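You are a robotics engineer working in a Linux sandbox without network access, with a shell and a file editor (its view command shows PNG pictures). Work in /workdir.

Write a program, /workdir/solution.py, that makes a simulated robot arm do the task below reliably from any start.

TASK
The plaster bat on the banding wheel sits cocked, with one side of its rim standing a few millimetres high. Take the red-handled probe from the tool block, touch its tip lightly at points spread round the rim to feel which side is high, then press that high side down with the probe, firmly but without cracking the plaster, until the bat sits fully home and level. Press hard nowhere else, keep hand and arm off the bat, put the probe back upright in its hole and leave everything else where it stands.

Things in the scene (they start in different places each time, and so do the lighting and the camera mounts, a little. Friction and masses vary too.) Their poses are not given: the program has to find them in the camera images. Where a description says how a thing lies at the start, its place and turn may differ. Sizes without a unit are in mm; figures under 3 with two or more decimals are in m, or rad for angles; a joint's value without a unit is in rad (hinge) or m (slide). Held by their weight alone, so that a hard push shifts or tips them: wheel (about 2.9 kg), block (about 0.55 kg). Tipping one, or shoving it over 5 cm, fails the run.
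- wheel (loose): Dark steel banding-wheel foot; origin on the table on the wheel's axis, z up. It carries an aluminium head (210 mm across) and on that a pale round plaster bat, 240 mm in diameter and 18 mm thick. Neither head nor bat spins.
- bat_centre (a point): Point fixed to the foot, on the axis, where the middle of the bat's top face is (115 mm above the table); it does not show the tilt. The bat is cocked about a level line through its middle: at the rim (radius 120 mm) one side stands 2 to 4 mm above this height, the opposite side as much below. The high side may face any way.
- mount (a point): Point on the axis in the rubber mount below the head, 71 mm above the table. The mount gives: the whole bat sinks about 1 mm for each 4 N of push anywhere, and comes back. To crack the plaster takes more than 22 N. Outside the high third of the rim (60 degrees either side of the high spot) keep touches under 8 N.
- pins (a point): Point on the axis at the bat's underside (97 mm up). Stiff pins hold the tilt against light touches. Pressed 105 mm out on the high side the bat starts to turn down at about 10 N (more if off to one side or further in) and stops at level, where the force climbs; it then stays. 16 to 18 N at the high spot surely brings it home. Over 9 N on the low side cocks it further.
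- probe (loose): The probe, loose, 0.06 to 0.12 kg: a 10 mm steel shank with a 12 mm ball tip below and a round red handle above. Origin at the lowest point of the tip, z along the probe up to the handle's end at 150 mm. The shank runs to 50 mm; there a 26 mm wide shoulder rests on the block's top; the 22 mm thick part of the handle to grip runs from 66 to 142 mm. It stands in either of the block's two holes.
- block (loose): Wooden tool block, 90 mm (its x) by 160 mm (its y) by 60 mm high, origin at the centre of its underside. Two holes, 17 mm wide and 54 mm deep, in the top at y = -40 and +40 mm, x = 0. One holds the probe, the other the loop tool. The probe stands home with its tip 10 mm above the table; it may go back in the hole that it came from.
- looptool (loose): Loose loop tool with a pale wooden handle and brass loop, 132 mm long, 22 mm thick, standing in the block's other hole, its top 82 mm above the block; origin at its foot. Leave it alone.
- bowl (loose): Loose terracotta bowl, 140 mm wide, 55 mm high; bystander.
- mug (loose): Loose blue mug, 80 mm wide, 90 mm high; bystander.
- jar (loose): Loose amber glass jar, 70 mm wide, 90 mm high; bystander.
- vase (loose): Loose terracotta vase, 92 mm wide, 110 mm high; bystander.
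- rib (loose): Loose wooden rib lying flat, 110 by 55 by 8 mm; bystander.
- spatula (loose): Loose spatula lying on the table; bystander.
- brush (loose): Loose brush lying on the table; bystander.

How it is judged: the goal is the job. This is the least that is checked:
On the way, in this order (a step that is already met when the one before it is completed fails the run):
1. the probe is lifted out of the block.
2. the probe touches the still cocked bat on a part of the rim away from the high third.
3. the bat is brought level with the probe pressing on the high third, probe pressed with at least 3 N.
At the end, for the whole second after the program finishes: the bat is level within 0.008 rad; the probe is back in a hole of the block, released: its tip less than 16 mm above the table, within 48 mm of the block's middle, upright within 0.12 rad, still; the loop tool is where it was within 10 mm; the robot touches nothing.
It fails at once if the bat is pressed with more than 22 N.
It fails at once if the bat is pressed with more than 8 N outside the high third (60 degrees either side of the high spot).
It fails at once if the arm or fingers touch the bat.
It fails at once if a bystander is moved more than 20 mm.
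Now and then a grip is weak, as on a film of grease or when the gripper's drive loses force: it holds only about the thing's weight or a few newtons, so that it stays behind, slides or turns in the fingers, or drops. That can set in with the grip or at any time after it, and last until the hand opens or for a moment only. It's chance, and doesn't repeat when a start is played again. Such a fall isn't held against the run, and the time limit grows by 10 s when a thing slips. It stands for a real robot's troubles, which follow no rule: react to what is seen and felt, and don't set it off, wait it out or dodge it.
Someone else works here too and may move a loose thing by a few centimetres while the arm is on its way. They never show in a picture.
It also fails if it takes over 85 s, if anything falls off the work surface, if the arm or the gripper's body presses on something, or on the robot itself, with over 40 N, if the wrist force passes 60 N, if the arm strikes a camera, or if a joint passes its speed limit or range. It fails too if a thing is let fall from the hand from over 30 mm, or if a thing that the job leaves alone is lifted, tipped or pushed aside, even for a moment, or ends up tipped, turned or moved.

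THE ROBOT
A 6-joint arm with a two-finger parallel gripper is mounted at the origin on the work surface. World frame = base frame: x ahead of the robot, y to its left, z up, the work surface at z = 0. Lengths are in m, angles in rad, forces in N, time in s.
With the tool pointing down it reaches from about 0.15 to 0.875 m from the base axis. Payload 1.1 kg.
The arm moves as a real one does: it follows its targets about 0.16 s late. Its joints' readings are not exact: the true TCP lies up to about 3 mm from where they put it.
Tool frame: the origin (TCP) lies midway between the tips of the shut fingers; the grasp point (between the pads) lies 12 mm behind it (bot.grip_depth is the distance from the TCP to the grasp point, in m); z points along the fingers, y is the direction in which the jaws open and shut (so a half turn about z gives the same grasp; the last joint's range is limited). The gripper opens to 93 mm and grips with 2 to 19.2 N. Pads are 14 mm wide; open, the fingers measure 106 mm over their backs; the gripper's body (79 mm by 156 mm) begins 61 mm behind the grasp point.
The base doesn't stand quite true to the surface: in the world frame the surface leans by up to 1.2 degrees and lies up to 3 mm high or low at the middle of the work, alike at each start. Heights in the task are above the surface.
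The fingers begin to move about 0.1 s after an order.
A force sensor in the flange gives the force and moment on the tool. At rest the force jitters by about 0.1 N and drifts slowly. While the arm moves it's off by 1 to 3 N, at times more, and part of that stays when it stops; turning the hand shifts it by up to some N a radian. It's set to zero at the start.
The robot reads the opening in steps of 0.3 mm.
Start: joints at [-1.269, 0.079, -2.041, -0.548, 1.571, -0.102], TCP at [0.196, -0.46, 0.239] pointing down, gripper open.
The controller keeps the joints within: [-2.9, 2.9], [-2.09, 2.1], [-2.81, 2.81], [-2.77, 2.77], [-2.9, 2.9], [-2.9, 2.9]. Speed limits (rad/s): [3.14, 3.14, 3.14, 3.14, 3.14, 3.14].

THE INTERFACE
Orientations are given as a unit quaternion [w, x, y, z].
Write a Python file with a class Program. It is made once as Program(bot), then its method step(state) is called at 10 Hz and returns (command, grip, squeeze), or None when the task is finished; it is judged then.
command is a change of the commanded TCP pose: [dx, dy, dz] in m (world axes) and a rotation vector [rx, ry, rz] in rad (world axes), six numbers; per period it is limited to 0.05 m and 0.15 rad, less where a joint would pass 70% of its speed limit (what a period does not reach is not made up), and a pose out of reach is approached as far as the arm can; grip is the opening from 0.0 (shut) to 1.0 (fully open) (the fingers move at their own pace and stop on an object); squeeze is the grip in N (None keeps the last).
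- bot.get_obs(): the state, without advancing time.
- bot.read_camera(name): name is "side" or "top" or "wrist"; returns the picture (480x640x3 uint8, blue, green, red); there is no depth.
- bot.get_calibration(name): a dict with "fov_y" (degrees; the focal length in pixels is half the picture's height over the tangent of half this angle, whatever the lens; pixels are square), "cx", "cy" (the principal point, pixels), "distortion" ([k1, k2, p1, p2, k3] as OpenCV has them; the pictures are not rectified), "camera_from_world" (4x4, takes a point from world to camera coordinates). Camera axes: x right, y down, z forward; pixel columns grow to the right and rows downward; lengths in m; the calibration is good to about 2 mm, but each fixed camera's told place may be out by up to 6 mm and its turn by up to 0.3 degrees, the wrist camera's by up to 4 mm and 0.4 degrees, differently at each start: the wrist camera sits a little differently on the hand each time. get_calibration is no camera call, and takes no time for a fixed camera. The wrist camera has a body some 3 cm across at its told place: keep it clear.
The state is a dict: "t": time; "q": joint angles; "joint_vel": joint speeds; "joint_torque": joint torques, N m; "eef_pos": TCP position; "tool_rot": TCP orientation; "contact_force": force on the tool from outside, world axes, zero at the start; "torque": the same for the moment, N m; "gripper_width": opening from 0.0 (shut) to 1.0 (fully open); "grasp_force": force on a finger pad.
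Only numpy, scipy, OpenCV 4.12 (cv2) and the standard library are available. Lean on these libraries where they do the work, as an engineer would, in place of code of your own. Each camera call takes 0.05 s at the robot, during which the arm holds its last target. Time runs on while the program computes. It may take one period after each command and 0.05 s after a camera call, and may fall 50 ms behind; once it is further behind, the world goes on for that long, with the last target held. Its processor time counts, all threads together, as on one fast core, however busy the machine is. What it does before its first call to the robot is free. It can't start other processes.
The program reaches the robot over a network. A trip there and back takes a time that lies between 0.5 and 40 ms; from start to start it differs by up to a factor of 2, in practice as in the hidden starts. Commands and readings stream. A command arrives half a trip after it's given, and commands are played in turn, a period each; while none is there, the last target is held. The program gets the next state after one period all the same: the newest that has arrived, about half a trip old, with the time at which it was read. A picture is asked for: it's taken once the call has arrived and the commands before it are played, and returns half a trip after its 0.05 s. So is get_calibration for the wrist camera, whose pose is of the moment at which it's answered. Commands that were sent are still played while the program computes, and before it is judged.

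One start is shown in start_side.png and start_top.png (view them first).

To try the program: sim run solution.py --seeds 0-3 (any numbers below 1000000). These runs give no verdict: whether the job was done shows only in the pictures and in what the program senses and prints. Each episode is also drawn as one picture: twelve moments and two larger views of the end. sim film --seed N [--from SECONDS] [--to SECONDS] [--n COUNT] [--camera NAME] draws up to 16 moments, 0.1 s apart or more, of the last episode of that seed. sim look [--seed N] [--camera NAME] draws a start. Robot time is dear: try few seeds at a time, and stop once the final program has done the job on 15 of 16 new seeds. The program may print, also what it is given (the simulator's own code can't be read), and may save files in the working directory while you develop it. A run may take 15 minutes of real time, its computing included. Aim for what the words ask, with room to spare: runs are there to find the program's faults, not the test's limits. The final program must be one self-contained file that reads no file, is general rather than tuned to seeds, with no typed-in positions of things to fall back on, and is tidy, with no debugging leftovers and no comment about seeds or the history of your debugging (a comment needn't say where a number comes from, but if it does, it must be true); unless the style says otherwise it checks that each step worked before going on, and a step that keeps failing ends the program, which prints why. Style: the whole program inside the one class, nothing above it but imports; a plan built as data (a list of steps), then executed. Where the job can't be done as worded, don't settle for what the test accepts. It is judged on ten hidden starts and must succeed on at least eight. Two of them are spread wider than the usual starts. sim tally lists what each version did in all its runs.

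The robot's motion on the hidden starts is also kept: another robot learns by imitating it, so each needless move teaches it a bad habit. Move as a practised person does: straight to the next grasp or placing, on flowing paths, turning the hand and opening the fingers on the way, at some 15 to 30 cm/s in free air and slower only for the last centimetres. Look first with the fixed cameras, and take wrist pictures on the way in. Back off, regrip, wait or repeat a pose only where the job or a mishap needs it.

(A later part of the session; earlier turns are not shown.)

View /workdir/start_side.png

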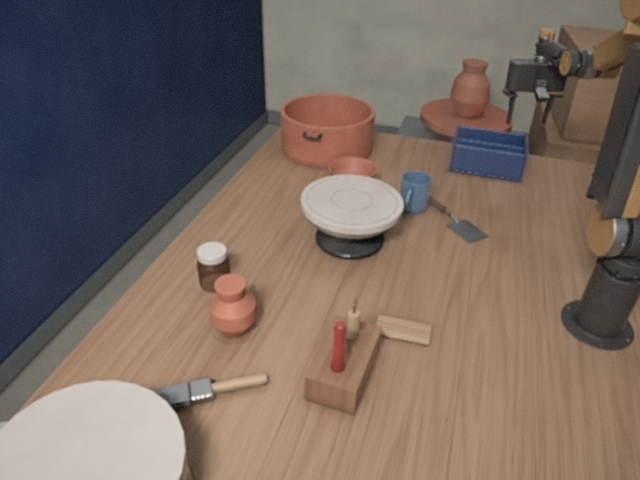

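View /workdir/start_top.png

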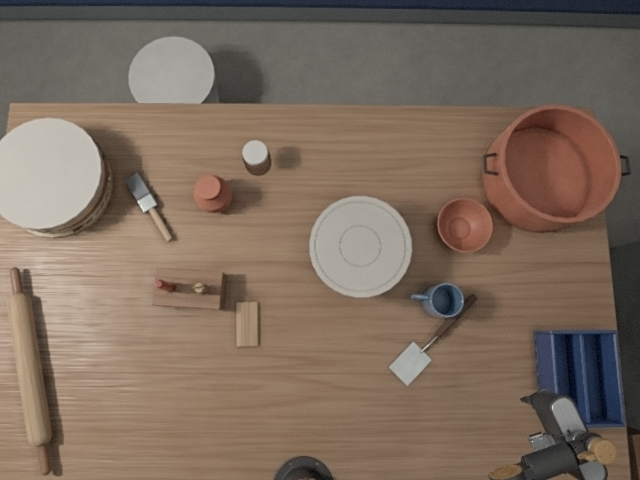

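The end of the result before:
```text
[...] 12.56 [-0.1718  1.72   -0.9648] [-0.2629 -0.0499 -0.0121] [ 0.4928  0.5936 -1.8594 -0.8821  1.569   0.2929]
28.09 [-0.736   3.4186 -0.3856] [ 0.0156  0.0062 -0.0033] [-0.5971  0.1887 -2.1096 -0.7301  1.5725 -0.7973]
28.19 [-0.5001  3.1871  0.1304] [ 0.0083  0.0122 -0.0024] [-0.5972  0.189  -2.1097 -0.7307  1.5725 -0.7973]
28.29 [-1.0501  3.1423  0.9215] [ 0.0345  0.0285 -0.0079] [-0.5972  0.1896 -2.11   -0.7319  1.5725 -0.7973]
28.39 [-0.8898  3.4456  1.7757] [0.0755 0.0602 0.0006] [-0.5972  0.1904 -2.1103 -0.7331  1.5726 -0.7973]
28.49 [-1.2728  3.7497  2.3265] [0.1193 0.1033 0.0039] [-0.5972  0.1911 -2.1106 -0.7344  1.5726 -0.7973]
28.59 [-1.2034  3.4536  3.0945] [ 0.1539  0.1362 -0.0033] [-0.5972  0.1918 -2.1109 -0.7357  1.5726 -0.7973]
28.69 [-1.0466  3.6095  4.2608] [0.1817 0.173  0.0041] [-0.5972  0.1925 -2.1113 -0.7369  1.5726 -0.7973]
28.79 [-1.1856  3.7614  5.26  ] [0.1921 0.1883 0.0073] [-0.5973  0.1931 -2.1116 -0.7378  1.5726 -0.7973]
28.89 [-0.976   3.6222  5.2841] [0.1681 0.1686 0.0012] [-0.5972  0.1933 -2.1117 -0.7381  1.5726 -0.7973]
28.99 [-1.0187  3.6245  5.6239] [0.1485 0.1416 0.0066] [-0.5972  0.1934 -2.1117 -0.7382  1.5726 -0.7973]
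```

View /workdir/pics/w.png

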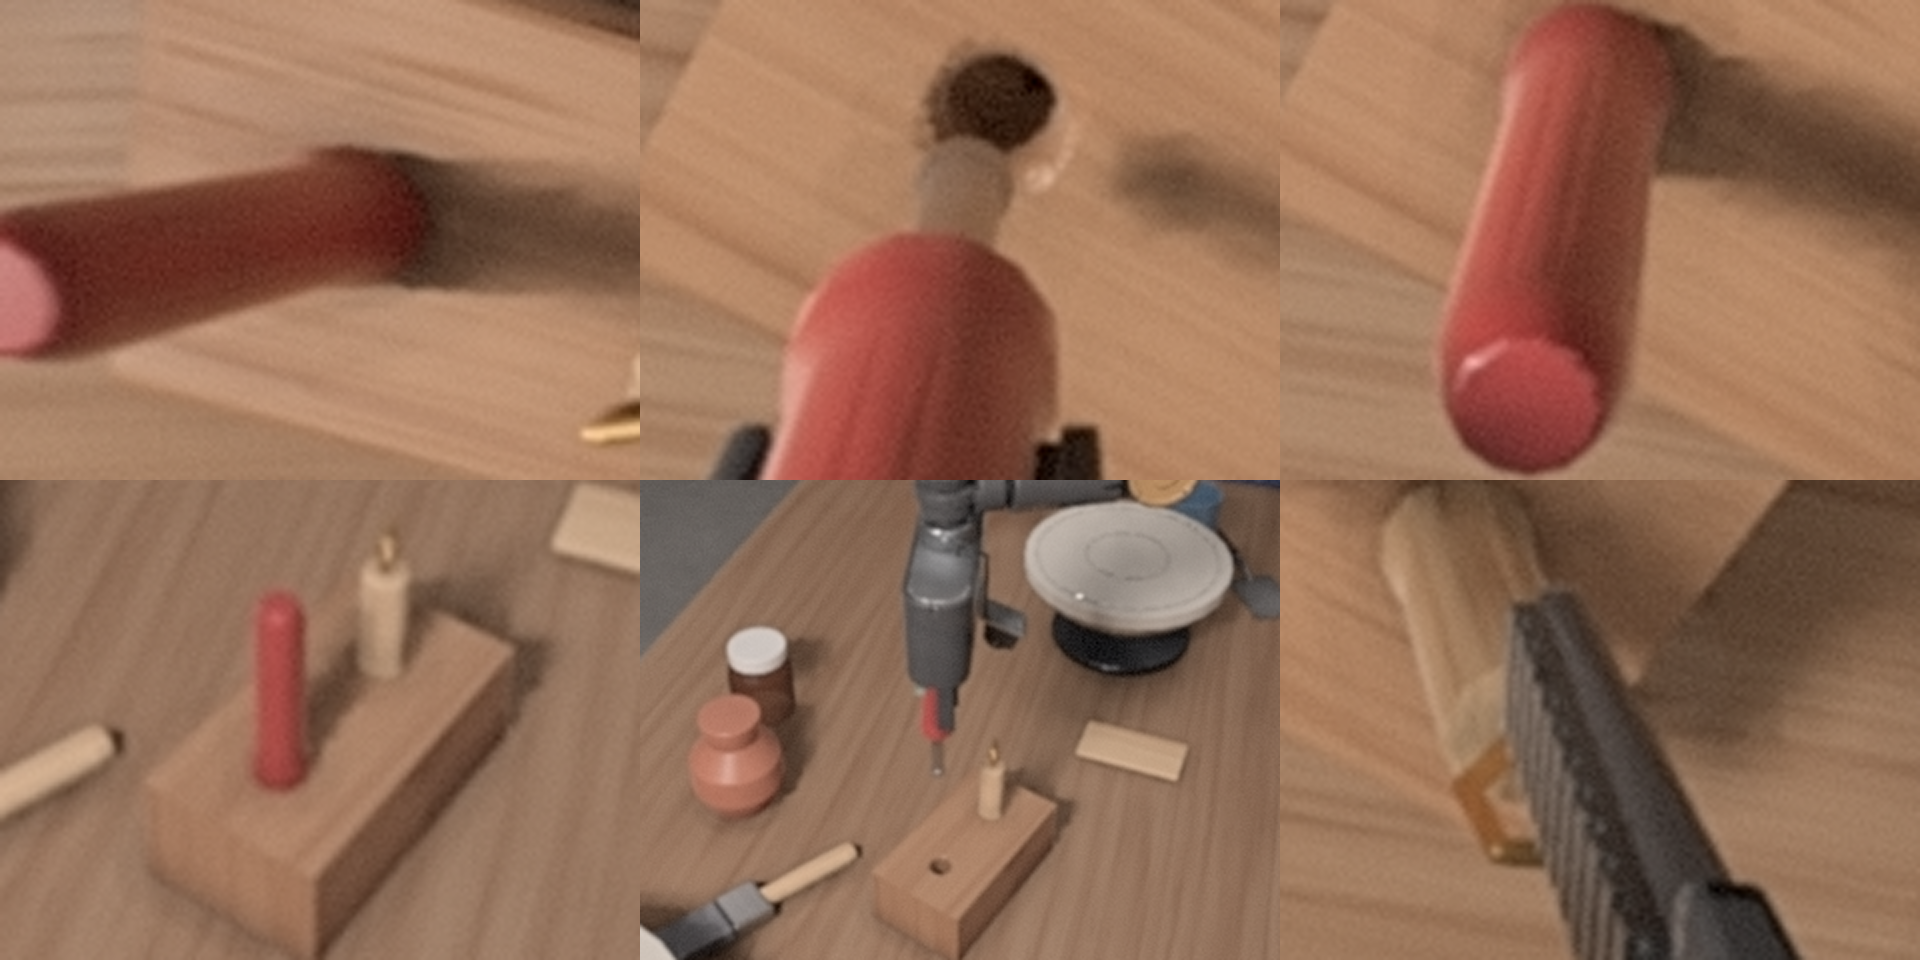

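```bash
cd /workdir; cat dev/base.py > dev/x2.py; cat >> dev/x2.py <<'E'
    name='tab'
    def run(s):
        r=R.from_euler('z',.2)*R.from_euler('x',np.pi);s.grip=0
        yield from s.move([.30,-.15,.2],r,.2)
        for q,h in [((.30,-.15),.1),((.29,.32),.2),((.53,.19),.2),((.79,-.08),.2)]:
            s.tag='hop'
            yield from s.move([*q,s.pos[2]],v=.25)
            yield from s.move([*q,.018],v=.2)
            s.tag='touch'
            yield from s.touch(1.5,.007,3,.04)
            print(s.st['eef_pos'],s.st['contact_force'],s.pos)
            s.tag='up'
            yield from s.move([*q,h if q[0]<.7 else .03],v=.25)
E
time sim run dev/x2.py --seeds 0-1
cat > dev/v3.py <<'E'
import pickle,glob,numpy as np
for f in glob.glob('data/tab*'):
    log,_=pickle.load(open(f,'rb'));P=[];seg=[]
    for l in log:
        if l['tag']=='touch': seg.append(l)
        elif seg:
            F=np.array([x['contact_force'][2] for x in seg]);z=np.array([x['eef_pos'][2] for x in seg]);F-=np.median(F[5:-6])
            k=np.argmax(F[6:]>1.2)+6;P.append([*seg[-1]['eef_pos'][:2],z[k]]);print(P[-1],F[k-1:].round(1),(z[k-1:]*1e3).round(2));seg=[]
    P=np.array(P);A=np.c_[np.ones(len(P)),P[:,:2]];c=np.linalg.lstsq(A,P[:,2],rcond=None)[0];print(c,A@c-P[:,2])
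E
python3 dev/v3.py
```

```text
seed 0: stopped at 18.01 s: the force at the wrist passed 60 N (18.01 s)
  peaks (forces smoothed over 0.04 s; joint_speed as a share of its limit): {'wrist_N': 60.33, 'joint_speed': 0.42}
  printed:
    [ 0.30034026 -0.15064646  0.00062097] [-20.95628106  -0.32010537  22.99795823] [ 0.3    -0.15   -0.0016]
    [0.29033245 0.31951181 0.00587924] [-23.39798235 -16.61003397  24.38970919] [0.29   0.32   0.0033]
seed 1: ran (30.92 s)
  peaks (forces smoothed over 0.04 s; joint_speed as a share of its limit): {'wrist_N': 28.33, 'joint_speed': 0.42}
  printed:
    [ 0.30033609 -0.15065765  0.0006243 ] [-6.50611487 15.07569473 23.24432497] [ 0.3    -0.15   -0.0016]
    [0.29031416 0.31950527 0.00587861] [-8.60690716 -0.71306027 24.21027962] [0.29   0.32   0.0033]
    [0.53038875 0.18944463 0.00371155] [-10.30268808   5.14931644  15.86487934] [0.53   0.19   0.0012]
    [ 7.90579166e-01 -8.05570278e-02 -3.68068251e-04] [-4.79931842 10.53480133  7.33386561] [ 0.79  -0.08  -0.003]
seed 0 drawn, picture: /workdir/pics/film_13_0.png
seed 1 drawn, picture: /workdir/pics/film_13_1.png
2 run
[np.float64(0.30033882906521625), np.float64(-0.15065116629795897), np.float64(0.0007902371504246372)] [-0.1  6.7 18.5 22.6] [1.35 0.79 0.66 0.63]
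[np.float64(0.2903276405208418), np.float64(0.3195061564249928), np.float64(0.006000593998800345)] [-0.3 12.2 20.6 23.6] [6.25 6.   5.9  5.9 ]
[np.float64(0.5304051950152976), np.float64(0.1894331934027222), np.float64(0.0038245242109683202)] [ 0.5  7.3 13.3 15.5] [4.15 3.82 3.74 3.71]
[np.float64(0.7905340500479594), np.float64(-0.080550935839726), np.float64(-0.00027428257320708666)] [-0.   3.1  7.   6.4] [-0.05 -0.27 -0.37 -0.36]
[ 0.00355559 -0.00365153  0.01115811] [-1.23317083e-05  5.99362521e-05 -9.20142173e-05  4.44096735e-05]

real	1m9.663s
user	0m0.065s
sys	0m0.024s
```

```bash
cd /workdir; cat > dev/f.py <<'E'
import pickle,glob,cv2,numpy as np
from scipy.spatial.transform import Rotation as R
np.set_printoptions(precision=4,suppress=True)
D=[pickle.load(open(f,'rb')) for f in sorted(glob.glob('data/s*.pk'))]
G=[np.log(cv2.cvtColor(d['wrist'][0],cv2.COLOR_BGR2GRAY).astype(np.float32)+20) for d in D]
print([(d['wrist'][1]['cx'],d['wrist'][1]['cy'],d['wrist'][1]['distortion'][0]) for d in D][:3])
out=[]
for (x0,x1) in((70,160),(375,465)):
    S=[]
    B=[cv2.GaussianBlur(np.clip(g,4.1,4.6),(0,0),1) for g in G]
    for g in B:
        m=cv2.matchTemplate(g[320-20:400+20,x0-20:x1+20],B[3][320:400,x0:x1],cv2.TM_SQDIFF);S.append(np.array(cv2.minMaxLoc(m)[2])-20)
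    S=np.array(S,float);S-=S.mean(0);print(S.T)
    A=np.mean([cv2.warpAffine(d['wrist'][0],np.array([[1,0,-s[0]],[0,1,-s[1]]]),(640,480)) for d,s in zip(D,S)],0)
    c=cv2.resize((255*(A[310:430,x0:x1]/255)**.7).astype(np.uint8),None,fx=8,fy=8,interpolation=cv2.INTER_CUBIC)
    d=D[0];s=d['state'];T=np.eye(4);T[:3,:3]=R.from_quat(np.roll(s['tool_rot'],-1)).as_matrix();T[:3,3]=s['eef_pos']
    k=d['wrist'][1];X=k['camera_from_world']@T;f=240/np.tan(np.radians(k['fov_y'])/2);K=np.array([[f,0,k['cx']],[0,f,k['cy']],[0,0,1]])
    sg=-1 if x0<200 else 1
    P=np.array([[-7,46.5,-25],[-7,46.5,0],[7,46.5,0],[7,52,0],[7,53,-25]])*[1,sg,1]/1e3
    uv=cv2.projectPoints(P,cv2.Rodrigues(X[:3,:3])[0],X[:3,3],K,k['distortion'])[0][:,0];print(uv)
    cv2.polylines(c,[np.int32((uv-[x0,310]+.5)*8)],False,(0,255,0))
    out.append(c)
cv2.imwrite('pics/w.png',np.hstack(out))
E
python3 dev/f.py
```

View /workdir/pics/w.png

```text
[(315.2678219381922, 242.62801683904468, np.float64(0.0377121073006458)), (315.2678219381922, 242.62801683904468, np.float64(0.0377121073006458)), (315.2678219381922, 242.62801683904468, np.float64(0.0377121073006458))]
[[ -7.5     2.5     3.5    -1.5     3.5     3.5     0.5    -4.5  ]
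 [  4.375   6.375   4.375   0.375  -6.625 -11.625   2.375   0.375]]
[[117.143  397.2672]
 [146.4746 353.202 ]
 [141.9493 319.4859]
 [126.5752 319.5722]
 [ 89.4742 359.0436]]
[[ -8.5     4.5     0.5     1.5    -1.5     2.5     4.5    -3.5  ]
 [  4.375   6.375   6.375   0.375  -8.625 -11.625   3.375  -0.625]]
[[410.0212 396.3126]
 [396.1513 352.6634]
 [398.2665 319.0573]
 [413.4371 319.0929]
 [434.0096 358.1353]]
```

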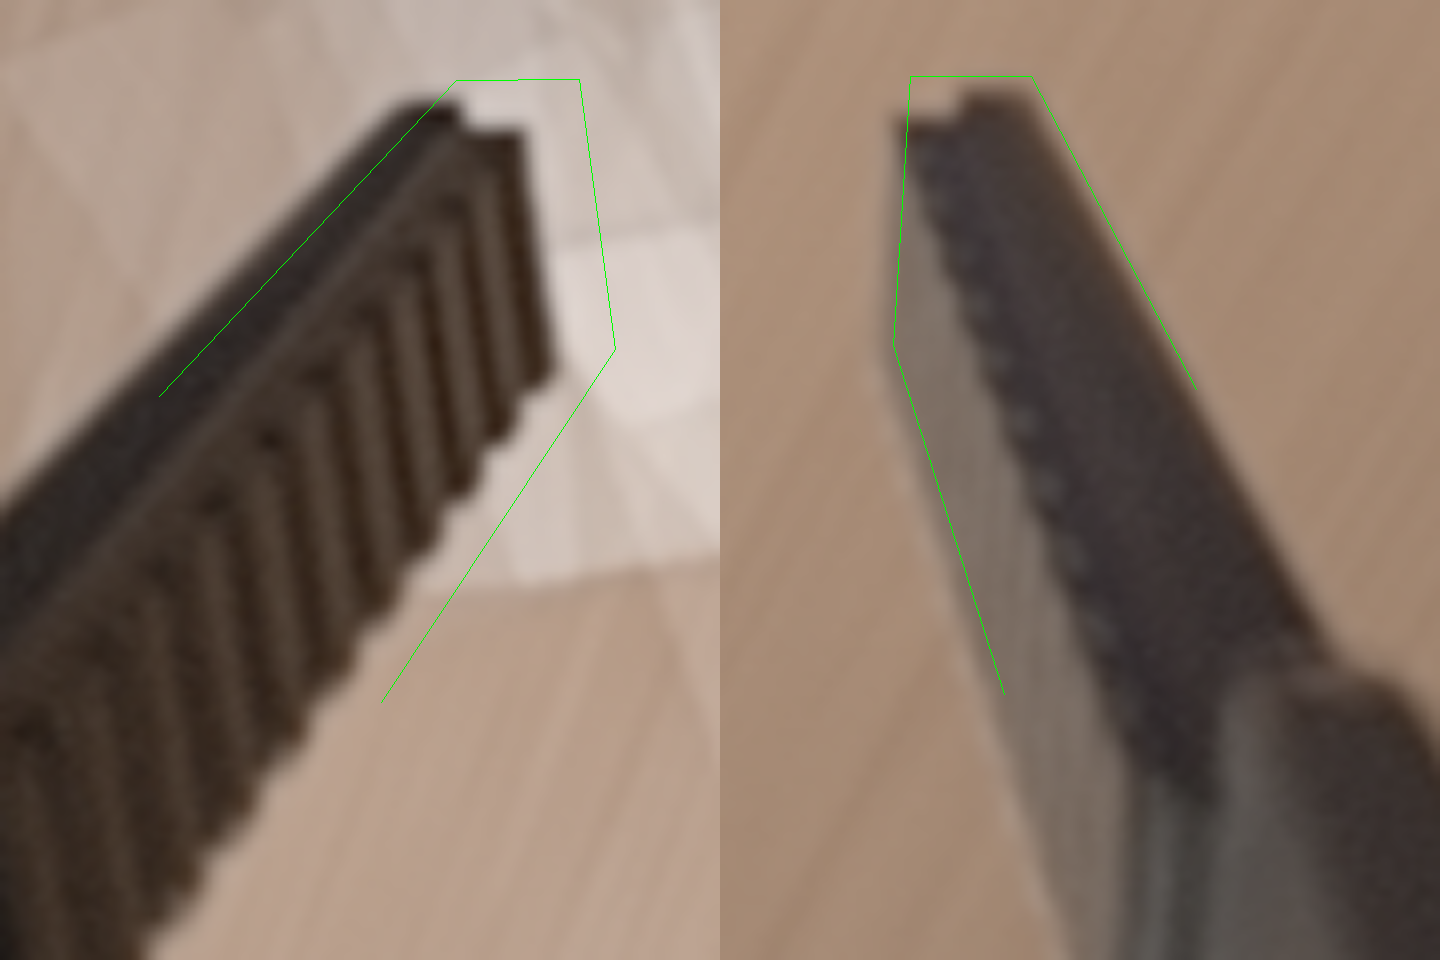

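```bash
cd /workdir; cat > solution.py <<'E'
from collections import deque
from types import SimpleNamespace

import cv2
import numpy as np
from scipy.ndimage import map_coordinates
from scipy.optimize import least_squares
from scipy.spatial.transform import Rotation


class Program:
    """Levels the cocked plaster bat with the probe and puts the probe back.

    All geometry is in the table frame: the world frame tipped to lie in the work surface.
    A probe pose is a pair (tip, axis), the axis pointing from the tip to the handle's end.
    """

    # Calibration of the base, measured by touching the table: z = a + b x + c y.
    SURFACE = (0.0037, -0.00365, 0.01116)
    # Outline of one open fingertip in the tool frame, as the wrist camera sees it.
    FINGER = np.array([[-6.3, 47, -25], [-6.3, 47, -1], [6.3, 47, -1], [6.3, 50, -1],
                       [7.2, 50, 0], [7.2, 53, 0], [7.2, 54, -25]]) / 1000

    BAT_RADIUS, BAT_TOP, BAT_UNDERSIDE = 0.120, 0.115, 0.097
    BLOCK_TOP, HOLE_RADIUS, HOME_TIP = 0.060, 0.0085, 0.010
    # The red handle's profile: distances from the tip, and radii there.
    HANDLE = np.array([[50, 56, 66, 142, 150], [13, 13, 11, 11, 8]]) / 1000
    UP = np.array([0.0, 0.0, 1.0])

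    #BODY

    # ------------------------------------------------------------------ cameras

    @staticmethod
    def make_view(image, calibration, rot, pos):
        """A picture with its lens and the camera's pose in the table frame."""
        focal = image.shape[0] / 2 / np.tan(np.radians(calibration["fov_y"]) / 2)
        lens = np.array([[focal, 0, calibration["cx"]], [0, focal, calibration["cy"]], [0, 0, 1]])
        return SimpleNamespace(image=image, lens=lens, rot=rot, pos=pos,
                               distortion=np.asarray(calibration["distortion"], float))

    @staticmethod
    def project(view, points):
        local = view.rot.inv().apply(np.reshape(points, (-1, 3)) - view.pos)
        return cv2.projectPoints(local, np.zeros(3), np.zeros(3), view.lens, view.distortion)[0][:, 0]

    @staticmethod
    def rays(view, pixels):
        flat = cv2.undistortPoints(np.reshape(pixels, (-1, 1, 2)).astype(float), view.lens,
                                   view.distortion)[:, 0]
        rays = view.rot.apply(np.c_[flat, np.ones(len(flat))])
        return rays / np.linalg.norm(rays, axis=1, keepdims=True)

    @staticmethod
    def at_height(view, rays, z):
        return view.pos + rays * (z - view.pos[2]) / rays[:, 2:]

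    def camera_offset(self, view):
        """The error of the wrist camera's told place, from where the open fingertips appear.

        The view's pose is in the tool frame, and so is the result."""
        grey = cv2.cvtColor(view.image, cv2.COLOR_BGR2GRAY).astype(np.float32)
        grey = cv2.GaussianBlur(np.log(grey + 30), (0, 0), 1.0)
        slope = np.dstack(np.gradient(grey)[::-1])
        shifts = np.mgrid[-24:25, -24:25].reshape(2, -1).T
        corners, seen = [], []
        for side in (1, -1):
            outline = self.FINGER * [1, side, 1]
            pixels = self.project(view, outline)
            score = 0
            for a, b in zip(pixels, pixels[1:]):
                length = np.linalg.norm(b - a)
                outward = side * np.array([b[1] - a[1], a[0] - b[0]]) / length
                along = np.linspace(a, b, 2 + int(min(length, 36) / 2))[1:-1]
                at = np.rint(along + shifts[:, None]).astype(int)
                score = score + np.clip(slope[at[..., 1], at[..., 0]] @ outward, -0.1, 0.1).sum(1)
            corners.append(outline[1:6])
            seen.append(pixels[1:6] + shifts[np.argmax(score)])
        corners, seen = np.vstack(corners), np.vstack(seen)
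        fit = least_squares(lambda d: np.r_[(self.project(view, corners - d) - seen).ravel() / 2,
                                            d / 0.003], np.zeros(3), x_scale=0.001)
        return fit.x if np.linalg.norm(fit.x) < 0.008 and fit.cost < 12 else np.zeros(3)

    # ------------------------------------------------------------------ finding the probe

    @staticmethod
    def handle_outlines(view):
        """Outlines (pixels) of the crimson patches in a picture, largest first."""
        blue, green, red = cv2.split(cv2.GaussianBlur(view.image, (0, 0), 0.7).astype(np.float32) + 6)
        crimson = np.minimum(np.log(red / green) - 2 * np.log(np.maximum(green / blue, 1)),
                             (red - green) / 50)
        count, labels, stats, _ = cv2.connectedComponentsWithStats((crimson > 0.25).astype(np.uint8))
        cores = np.bincount(labels[crimson > 0.5], minlength=count)
        outlines = []
        for label in np.argsort(-cores)[:3]:
            if label == 0 or cores[label] < 6:
                continue
            x, y, w, h, _ = stats[label]
            corner = np.maximum([x - 3, y - 3], 0)
            box = np.s_[corner[1]:y + h + 3, corner[0]:x + w + 3]
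            own = cv2.dilate((labels[box] == label).astype(np.uint8), np.ones((3, 3), np.uint8))
            fine = cv2.resize(crimson[box] * own, None, fx=4, fy=4) > 0.25
            contours = cv2.findContours(fine.astype(np.uint8), cv2.RETR_EXTERNAL, cv2.CHAIN_APPROX_NONE)[0]
            pixels = (max(contours, key=len)[:, 0] + 0.5) / 4 - 0.5 + corner
            pixels = pixels[np.all((pixels > 3) & (pixels < [636, 455]), axis=1)
                            if view.on_wrist else np.all((pixels > 1) & (pixels < [638, 478]), axis=1)]
            if len(pixels) > 30:
                outlines.append(pixels)
        return outlines

    def handle_miss(self, origin, rays, tip, axis):
        """The angle by which each ray passes outside the handle (negative: through it)."""
        heights, radii = self.HANDLE
        start, rise = (origin - tip) @ axis, rays @ axis
        offset, across = origin - tip - start * axis, rays - np.outer(rise, axis)
        nearest = -(across @ offset) / np.maximum((across ** 2).sum(1), 1e-9)
        reach = np.c_[nearest, (heights - start) / np.where(abs(rise) < 1e-6, 1e-6, rise)[:, None]]
        height = start + reach * rise[:, None]
        radius = np.linalg.norm(offset + reach[..., None] * across[:, None], axis=2)
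        miss = np.maximum(radius - np.interp(height, heights, radii),
                          np.maximum(heights[0] - height, height - heights[-1]) - 1e-9)
        inside = np.all([height > heights[0] - 1e-9, height < heights[-1] + 1e-9], axis=0)
        miss = np.where(inside, radius - np.interp(height, heights, radii), miss)
        return miss.min(1) / np.linalg.norm(tip + 0.1 * axis - origin)

    def fit_probe(self, sightings, pose_of, spread):
        """Fits pose_of(parameters) to (view, outline) pairs; spread is each parameter's prior.

        Returns the pose and the outlines' typical misfit in pixels."""
        spread = np.asarray(spread, float)
        bundles = [(view, self.rays(view, outline[::max(1, len(outline) // 90)]))
                   for view, outline in sightings]

        def misfit(p):
            tip, axis = pose_of(p * spread)
            return np.concatenate([self.handle_miss(view.pos, rays, tip, axis) * view.lens[0, 0]
                                   for view, rays in bundles])

        fit = least_squares(lambda p: np.r_[misfit(p) / 1.5, 2 * p], np.zeros(len(spread)),
                            loss="soft_l1", diff_step=None, ftol=1e-3, max_nfev=15)
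        return pose_of(fit.x * spread), float(np.mean(abs(misfit(fit.x))))

    def standing_probe(self, view, near=None):
        """Where the probe stands home in the block according to one picture, or None."""
        found = []
        for outline in self.handle_outlines(view):
            middle = (outline.min(0) + outline.max(0)) / 2
            guess = self.at_height(view, self.rays(view, middle), self.HOME_TIP + 0.1)[0]
            guess[2] = self.HOME_TIP
            (tip, _), misfit = self.fit_probe([(view, outline)], lambda d: (guess + d, self.UP),
                                              [0.1, 0.1, 0.001])
            if misfit < 2.5 and (near is None or np.linalg.norm(tip - near) < 0.12):
                found.append((misfit, tip))
        return found[0] if found else None

    # ------------------------------------------------------------------ finding the bat and the hole

    def find_bat(self, view, near=None):
        """The bat's centre (x, y) from the outline of a pale disc of its size, or None."""
        hsv = cv2.cvtColor(cv2.GaussianBlur(view.image, (0, 0), 1.0), cv2.COLOR_BGR2HSV)
        pale = ((hsv[..., 1] < 58) & (hsv[..., 2] > 0.55 * np.median(hsv[..., 2]))).astype(np.uint8)
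        pale &= (hsv[..., 2] > np.median(hsv[..., 2]) * (0.7 if view.on_wrist else 1.1))
        contours = [c[:, 0] for c in cv2.findContours(pale, cv2.RETR_EXTERNAL, cv2.CHAIN_APPROX_NONE)[0]
                    if len(c) > 150]
        best = None
        for contour in contours:
            inner = np.all((contour > 2) & (contour < [637, 477]), axis=1)
            rays = self.rays(view, contour)
            top = self.at_height(view, rays, self.BAT_TOP - 0.002)[:, :2]
            under = self.at_height(view, rays, self.BAT_UNDERSIDE + 0.002)[:, :2]
            tangent = np.roll(top, -8, 0) - np.roll(top, 8, 0)
            inward = tangent[:, ::-1] * [1, -1] / (np.linalg.norm(tangent, axis=1, keepdims=True) + 1e-9)
            pick = np.flatnonzero(inner)[::max(1, inner.sum() // 200)]
            top, under = top[pick], under[pick]
            votes = top - self.BAT_RADIUS * inward[pick]
            if near is not None:
                votes = votes[np.linalg.norm(votes - near, axis=1) < 0.09]
            if len(votes) < 10:
                continue

            def misfit(centre):
                return np.minimum(np.linalg.norm(top - centre, axis=-1),
                                  np.linalg.norm(under - centre, axis=-1)) - self.BAT_RADIUS

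            guess = votes[np.argmax((abs(misfit(votes[:, None])) < 0.004).sum(1))]
            centre = least_squares(misfit, guess, loss="cauchy", f_scale=0.0015, x_scale=0.01).x
            rim = top[abs(misfit(centre)) < 0.0035] - centre
            arc = len(np.unique(np.arctan2(rim[:, 1], rim[:, 0]) // np.radians(10))) * 10
            if arc >= (100 if view.on_wrist else 200) and (best is None or arc > best[0]):
                best = arc, centre
        return best

    def find_hole(self, view, near):
        """The empty hole's centre (x, y): a dark round spot of its size on plain wood, or None."""
        pitch, half = 0.0005, 160
        coarse = np.linspace(-half, half, 33) * pitch
        xs, ys = np.meshgrid(near[0] + coarse, near[1] + coarse)
        grid = self.project(view, np.dstack([xs, ys, np.full_like(xs, self.BLOCK_TOP)])).reshape(33, 33, 2)
        index = (np.mgrid[:2 * half + 1, :2 * half + 1] / 10).astype(np.float32)
        pixels = cv2.remap(grid.astype(np.float32), index[1], index[0], cv2.INTER_LINEAR)
        patch = cv2.remap(view.image, pixels, None, cv2.INTER_LINEAR).astype(np.float32)
        shade = np.log(patch[..., 2] + 8)
        radius = np.hypot(*np.mgrid[-30:31, -30:31]) * pitch

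        def mean(image, inner, outer):
            kernel = ((radius >= inner) & (radius < outer)).astype(np.float32)
            return cv2.filter2D(image, -1, kernel / kernel.sum())

        wood = mean(shade, 0.0105, 0.0145)
        rough = np.sqrt(np.maximum(mean(shade ** 2, 0.0105, 0.0145) - wood ** 2, 0))
        score = wood - mean(shade, 0, self.HOLE_RADIUS) - 1.5 * rough
        row, col = np.unravel_index(np.argmax(score[30:-30, 30:-30]), score[30:-30, 30:-30].shape)
        self.patch = patch
        return score[row + 30, col + 30], np.asarray(near) + (np.array([col, row]) + 30 - half) * pitch
E
cat > dev/t1.py <<'E'
import sys,pickle,glob,cv2,time,numpy as np
sys.path.insert(0,'.')
from solution import Program
from scipy.spatial.transform import Rotation as R
np.set_printoptions(precision=4,suppress=True,linewidth=200)
P=Program.__new__(Program)
a,b,c=P.SURFACE;TR=R.align_vectors([[-b,-c,1]],[[0,0,1]])[0];TO=np.array([0,0,a])
def V(im,cal,w=False,T=None):
    X=np.linalg.inv(cal['camera_from_world']) if T is None else T
    v=P.make_view(im,cal,TR.inv()*R.from_matrix(X[:3,:3]),TR.inv().apply(X[:3,3]-TO));v.on_wrist=w;return v
def HE(im,cal,s):
    r=R.from_quat(np.roll(s['tool_rot'],-1));X=np.linalg.inv(cal['camera_from_world'])
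    v=P.make_view(im,cal,r.inv()*R.from_matrix(X[:3,:3]),r.inv().apply(X[:3,3]-s['eef_pos']));return v,P.camera_offset(v)
if __name__=='__main__':
  for f in sorted(glob.glob('data/s*.pk')):
    d=pickle.load(open(f,'rb'));t=time.time()
    print(HE(*d['wrist'],d['state'])[1]*1e3,P.standing_probe(V(*d['top'])),P.standing_probe(V(*d['side'])),P.find_bat(V(*d['top'])),P.find_bat(V(*d['side'])),round(time.time()-t,3))
  log,pics=pickle.load(open(glob.glob('data/x3*')[0],'rb'))
  W=[p for p in pics if p['n']=='wrist'];he,off=HE(W[0]['im'],W[0]['c'],W[0]['st']);print(off)
  for i,p in enumerate(W[1:],1):
    for k in('c0','c'):
        v=V(p['im'],p[k],True);hr=v.rot*he.rot.inv();hp=v.pos-hr.apply(he.pos);v.pos=v.pos+hr.apply(off);t=time.time()
        if i<9: print(i,k,P.standing_probe(v),round(time.time()-t,3))
        if i in(9,10): print(i,P.find_hole(v,[.51,.335]),round(time.time()-t,3))
        if i>10: print(i,P.find_bat(v,np.array([.44,-.13])),round(time.time()-t,3))
    if i>=7:
        o=P.handle_outlines(v)[0];t=time.time()
        def pose(d):
            ax=hr.apply(R.from_rotvec([0,d[3],0]).apply([0,0,-1]));return hp+hr.apply(d[:3])-ax*.063,ax
        (tip,ax),m=P.fit_probe([(v,o)],pose,[.005,.002,.02,.2])
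        print('   inhand',hr.inv().apply(tip-hp),hr.inv().apply(ax),round(m,2),o[:,1].min(),round(time.time()-t,3))
E
python3 dev/t1.py
```

```text
[1.6967 4.1668 1.6324] None (2.48121598721156, array([0.4647, 0.4286, 0.0098])) (360, array([ 0.5842, -0.1043])) (280, array([ 0.5855, -0.113 ])) 0.468
[1.9071 0.3639 2.3306] None (1.3005085566207994, array([0.4698, 0.2675, 0.0098])) (360, array([ 0.643 , -0.1697])) (290, array([ 0.6363, -0.1596])) 0.28
[2.6768 0.9545 0.3023] None (1.4265698401035216, array([0.5273, 0.3321, 0.0098])) (360, array([ 0.4431, -0.1318])) (300, array([ 0.4472, -0.1278])) 0.223
[-0.2141  1.5483  2.1666] None (1.236157658172039, array([0.4394, 0.3207, 0.0098])) (360, array([ 0.5563, -0.1386])) (250, array([ 0.5576, -0.1527])) 0.17
[-0.999   1.5625 -1.5056] None (1.4489013154058812, array([0.3695, 0.369 , 0.0098])) (360, array([ 0.6119, -0.0285])) (360, array([ 0.6169, -0.0228])) 0.152
[-2.8166  0.6001 -1.5175] None (1.8980828178628535, array([0.5775, 0.2648, 0.0098])) (360, array([ 0.5896, -0.0819])) (310, array([ 0.591 , -0.0845])) 0.129
[-0.0806  0.3704  3.3409] None (1.1709280436529923, array([0.6672, 0.263 , 0.0098])) (360, array([ 0.6425, -0.1936])) (310, array([ 0.6446, -0.1944])) 0.184
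[-0.1083  2.8551  1.6205] None (1.4924003265099939, array([0.3923, 0.2362, 0.0098])) (360, array([ 0.6419, -0.035 ])) (260, array([ 0.6497, -0.0451])) 0.172
[0.0027 0.001  0.0003]
1 c0 None 0.04
1 c None 0.032
2 c0 None 0.027
2 c None 0.027
3 c0 None 0.026
3 c None 0.03
4 c0 None 0.026
4 c None 0.027
5 c0 None 0.029
5 c None 0.03
6 c0 None 0.029
6 c None 0.034
7 c0 None 0.041
7 c None 0.042
   inhand [-0.0151 -0.0042  0.1241] [-0.119   0.     -0.9929] 3.32 283.375 0.029
8 c0 None 0.041
8 c None 0.042
   inhand [-0.0127 -0.007   0.1057] [ 0.0182  0.     -0.9998] 5.66 278.875 0.024
9 (np.float32(0.63228893), array([0.5195, 0.3325])) 0.053
9 (np.float32(0.6325506), array([0.5195, 0.3325])) 0.049
   inhand [-0.0148 -0.0084  0.114 ] [-0.0102  0.     -0.9999] 5.77 279.625 0.039
10 (np.float32(1.0174164), array([0.5185, 0.3325])) 0.051
10 (np.float32(1.0169394), array([0.5185, 0.3325])) 0.044
   inhand [-0.012  -0.0074  0.1065] [ 0.0015 -0.     -1.    ] 4.85 278.875 0.038
11 (250, array([ 0.4362, -0.131 ])) 0.021
11 (250, array([ 0.4357, -0.135 ])) 0.019
   inhand [-0.0128 -0.008   0.1109] [-0.0157 -0.     -0.9999] 4.67 278.625 0.039
12 (210, array([ 0.433 , -0.1268])) 0.014
12 (210, array([ 0.4418, -0.136 ])) 0.014
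   inhand [-0.0092 -0.0045  0.0969] [ 0.0296 -0.     -0.9996] 4.37 278.875 0.034
13 (170, array([ 0.4427, -0.1267])) 0.024
13 (170, array([ 0.434 , -0.1353])) 0.025
   inhand [-0.0047 -0.0003  0.0777] [ 0.0906 -0.     -0.9959] 1.61 279.125 0.022
14 (200, array([ 0.4585, -0.1473])) 0.032
14 (200, array([ 0.4496, -0.1384])) 0.03
   inhand [-0.0072 -0.0038  0.091 ] [ 0.0379 -0.     -0.9993] 5.15 279.125 0.025
```

```bash
cd /workdir; cat > dev/t2.py <<'E'
from t1 import *
log,pics=pickle.load(open(glob.glob('data/x3*')[0],'rb'))
W=[p for p in pics if p['n']=='wrist']
def show(v,s):
    o=P.handle_outlines(v)[0];c=((o.min(0)+o.max(0))/2).astype(int);h=240//s;c=np.clip(c,h,[640-h,480-h])
    im=cv2.resize(v.image[c[1]-h:c[1]+h,c[0]-h:c[0]+h],None,fx=s,fy=s,interpolation=cv2.INTER_CUBIC)
    for q in ((o-c+h+.5)*s).astype(int)[::3]:
        if (q>=0).all() and (q<480).all(): im[q[1],q[0]]=(0,255,0)
    return im
D=[pickle.load(open(f,'rb')) for f in sorted(glob.glob('data/s*.pk'))]
ims=[show(V(W[i]['im'],W[i]['c'],True),s) for i,s in((2,4),(4,4),(5,3),(6,2),(9,2),(11,2),(13,2),(14,2))]+[show(V(*D[i][n]),s) for i,n,s in((0,'side',6),(6,'side',6),(0,'top',12),(3,'top',12))]
cv2.imwrite('pics/w.png',np.vstack([np.hstack(ims[i:i+4]) for i in(0,4,8)]))
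print(W[5]['im'][310,225:280:2]); print(W[14]['im'][380,215:310:3])
E
python3 dev/t2.py
```

View /workdir/pics/w.png

```text
Traceback (most recent call last):
  File "/workdir/dev/t2.py", line 11, in <module>
    ims=[show(V(W[i]['im'],W[i]['c'],True),s) for i,s in((2,4),(4,4),(5,3),(6,2),(9,2),(11,2),(13,2),(14,2))]+[show(V(*D[i][n]),s) for i,n,s in((0,'side',6),(6,'side',6),(0,'top',12),(3,'top',12))]
                                                                                                               ~~~~^^^^^^^^^^^^^^^
  File "/workdir/dev/t2.py", line 5, in show
    o=P.handle_outlines(v)[0];c=((o.min(0)+o.max(0))/2).astype(int);h=240//s;c=np.clip(c,h,[640-h,480-h])
      ~~~~~~~~~~~~~~~~~~~~^^^
IndexError: list index out of range
```

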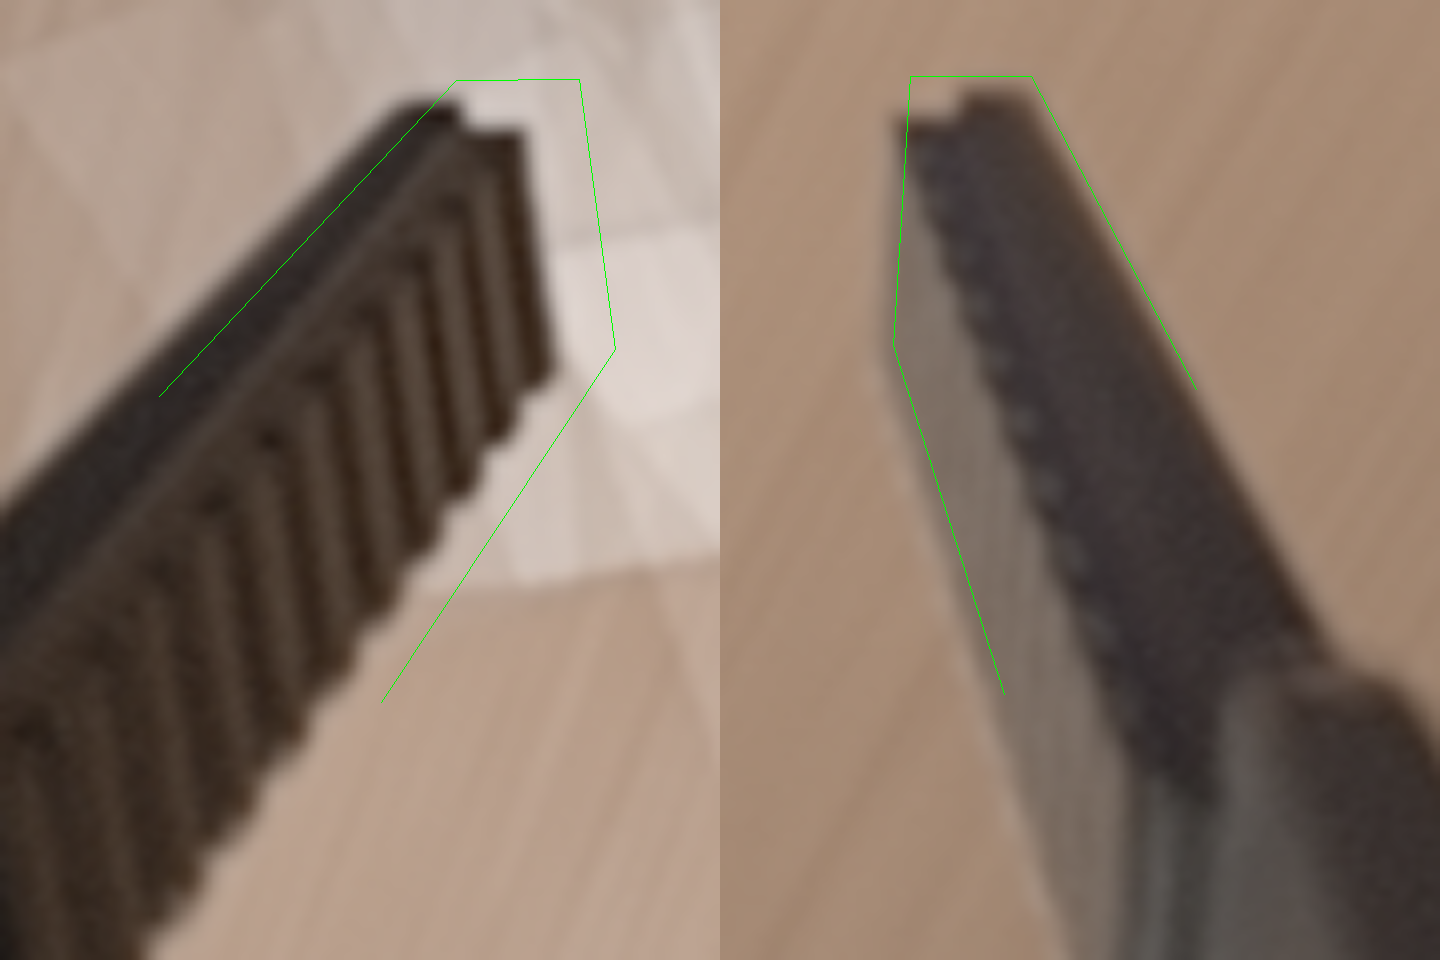

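```bash
cd /workdir; cat > dev/t2.py <<'E'
from t1 import *
log,pics=pickle.load(open(glob.glob('data/x3*')[0],'rb'))
W=[p for p in pics if p['n']=='wrist']
D=[pickle.load(open(f,'rb')) for f in sorted(glob.glob('data/s*.pk'))]
print(W[5]['im'][310,235:290:2].T); print(W[14]['im'][380,215:310:3].T);print(W[11]['im'][310,240:315:3].T)
print(D[0]['side'][0][400,318:344].T);print(D[0]['top'][0][288:304,118].T);print(D[0]['top'][0][295,103:136].T);print(D[6]['side'][0][1755-1440,195:245:2].T)
E
python3 dev/t2.py
```

```text
[[ 92  88  94  99 117 105  80  78  72  67  63  58  61  56  46  48  44  39  39  35  39  41  43  40  41  52  59  71]
 [122 118 124 128 140 123  94  90  83  77  72  68  71  65  56  58  55  51  50  47  51  55  58  55  57  71  80  96]
 [161 159 168 177 202 200 182 183 177 169 162 155 155 145 130 125 117 109 106 100 103 106 108 106 107 120 128 143]]
[[ 63  91  55  51  57  59  58  58  70  61  58  58  47  47  49  48  51  53  43  52  52  55  54  52  45  36  37  33  28  31  29  24]
 [ 69 100  63  58  64  64  62  63  75  65  63  62  52  52  54  52  55  57  48  57  57  60  59  56  49  39  40  36  31  33  32  27]
 [ 99 160 141 141 146 143 136 132 144 134 127 121 104  97  96  97  99  97  84  92  91  94  92  91  83  71  62  44  35  38  36  31]]
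[[101  89  73  69  55  51  48  48  45  35  37  33  47  42  54  56  61  70  71  76  83  96 149 146 147]
 [115 103  86  81  64  59  55  55  51  41  43  40  53  48  60  61  67  77  77  83  90 105 159 157 158]
 [173 166 155 153 140 135 131 129 122 106 101  91 101  89  93  91  95 103 103 108 113 123 171 167 168]]
[[ 68  66  69  70  67  63  52  41  30  25  24  13  10  13  19   8  13  10  23  39  57  63  63  64  63  66]
 [ 83  80  83  84  79  74  61  48  35  29  28  16  14  16  23  12  18  16  30  48  68  75  76  78  78  81]
 [112 109 112 115 112 108  97  86  73  66  63  48  44  45  51  39  45  42  56  75  94 103 104 107 106 110]]
[[ 82  80  86  89  73  56  46  35  34  40  38  35  48  80  88  87]
 [103 100 104 105  88  69  58  46  45  51  50  48  63  97 107 107]
 [137 136 143 147 132 114 103  89  86  91  88  85  98 131 140 139]]
[[ 93  93  84  70  59  65  66  69  69  64  44  30  29  33  40  35  38  37  43  41  40  45  52  52  53  49  40  41  75  85  89  86  85]
 [115 113 102  84  69  72  71  74  74  69  50  37  38  43  50  46  49  49  54  53  52  57  64  63  65  60  52  55  91 104 109 107 106]
 [141 141 135 124 116 125 127 131 130 123 101  85  84  87  94  89  92  93  98  97  97 102 109 109 110 104  94  93 128 138 142 140 139]]
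[[128 137 134 121 109 101  88  75  64  60  63  77  84  86  88  60  53  69  73  73  74  83  65  64  58]
 [148 155 152 140 128 121 107  92  80  76  79  94 102 105 105  73  60  74  78  79  83  97  82  82  76]
 [213 219 215 204 193 185 168 148 132 126 129 139 141 140 143 124 129 157 166 166 159 151 118 111 104]]
```

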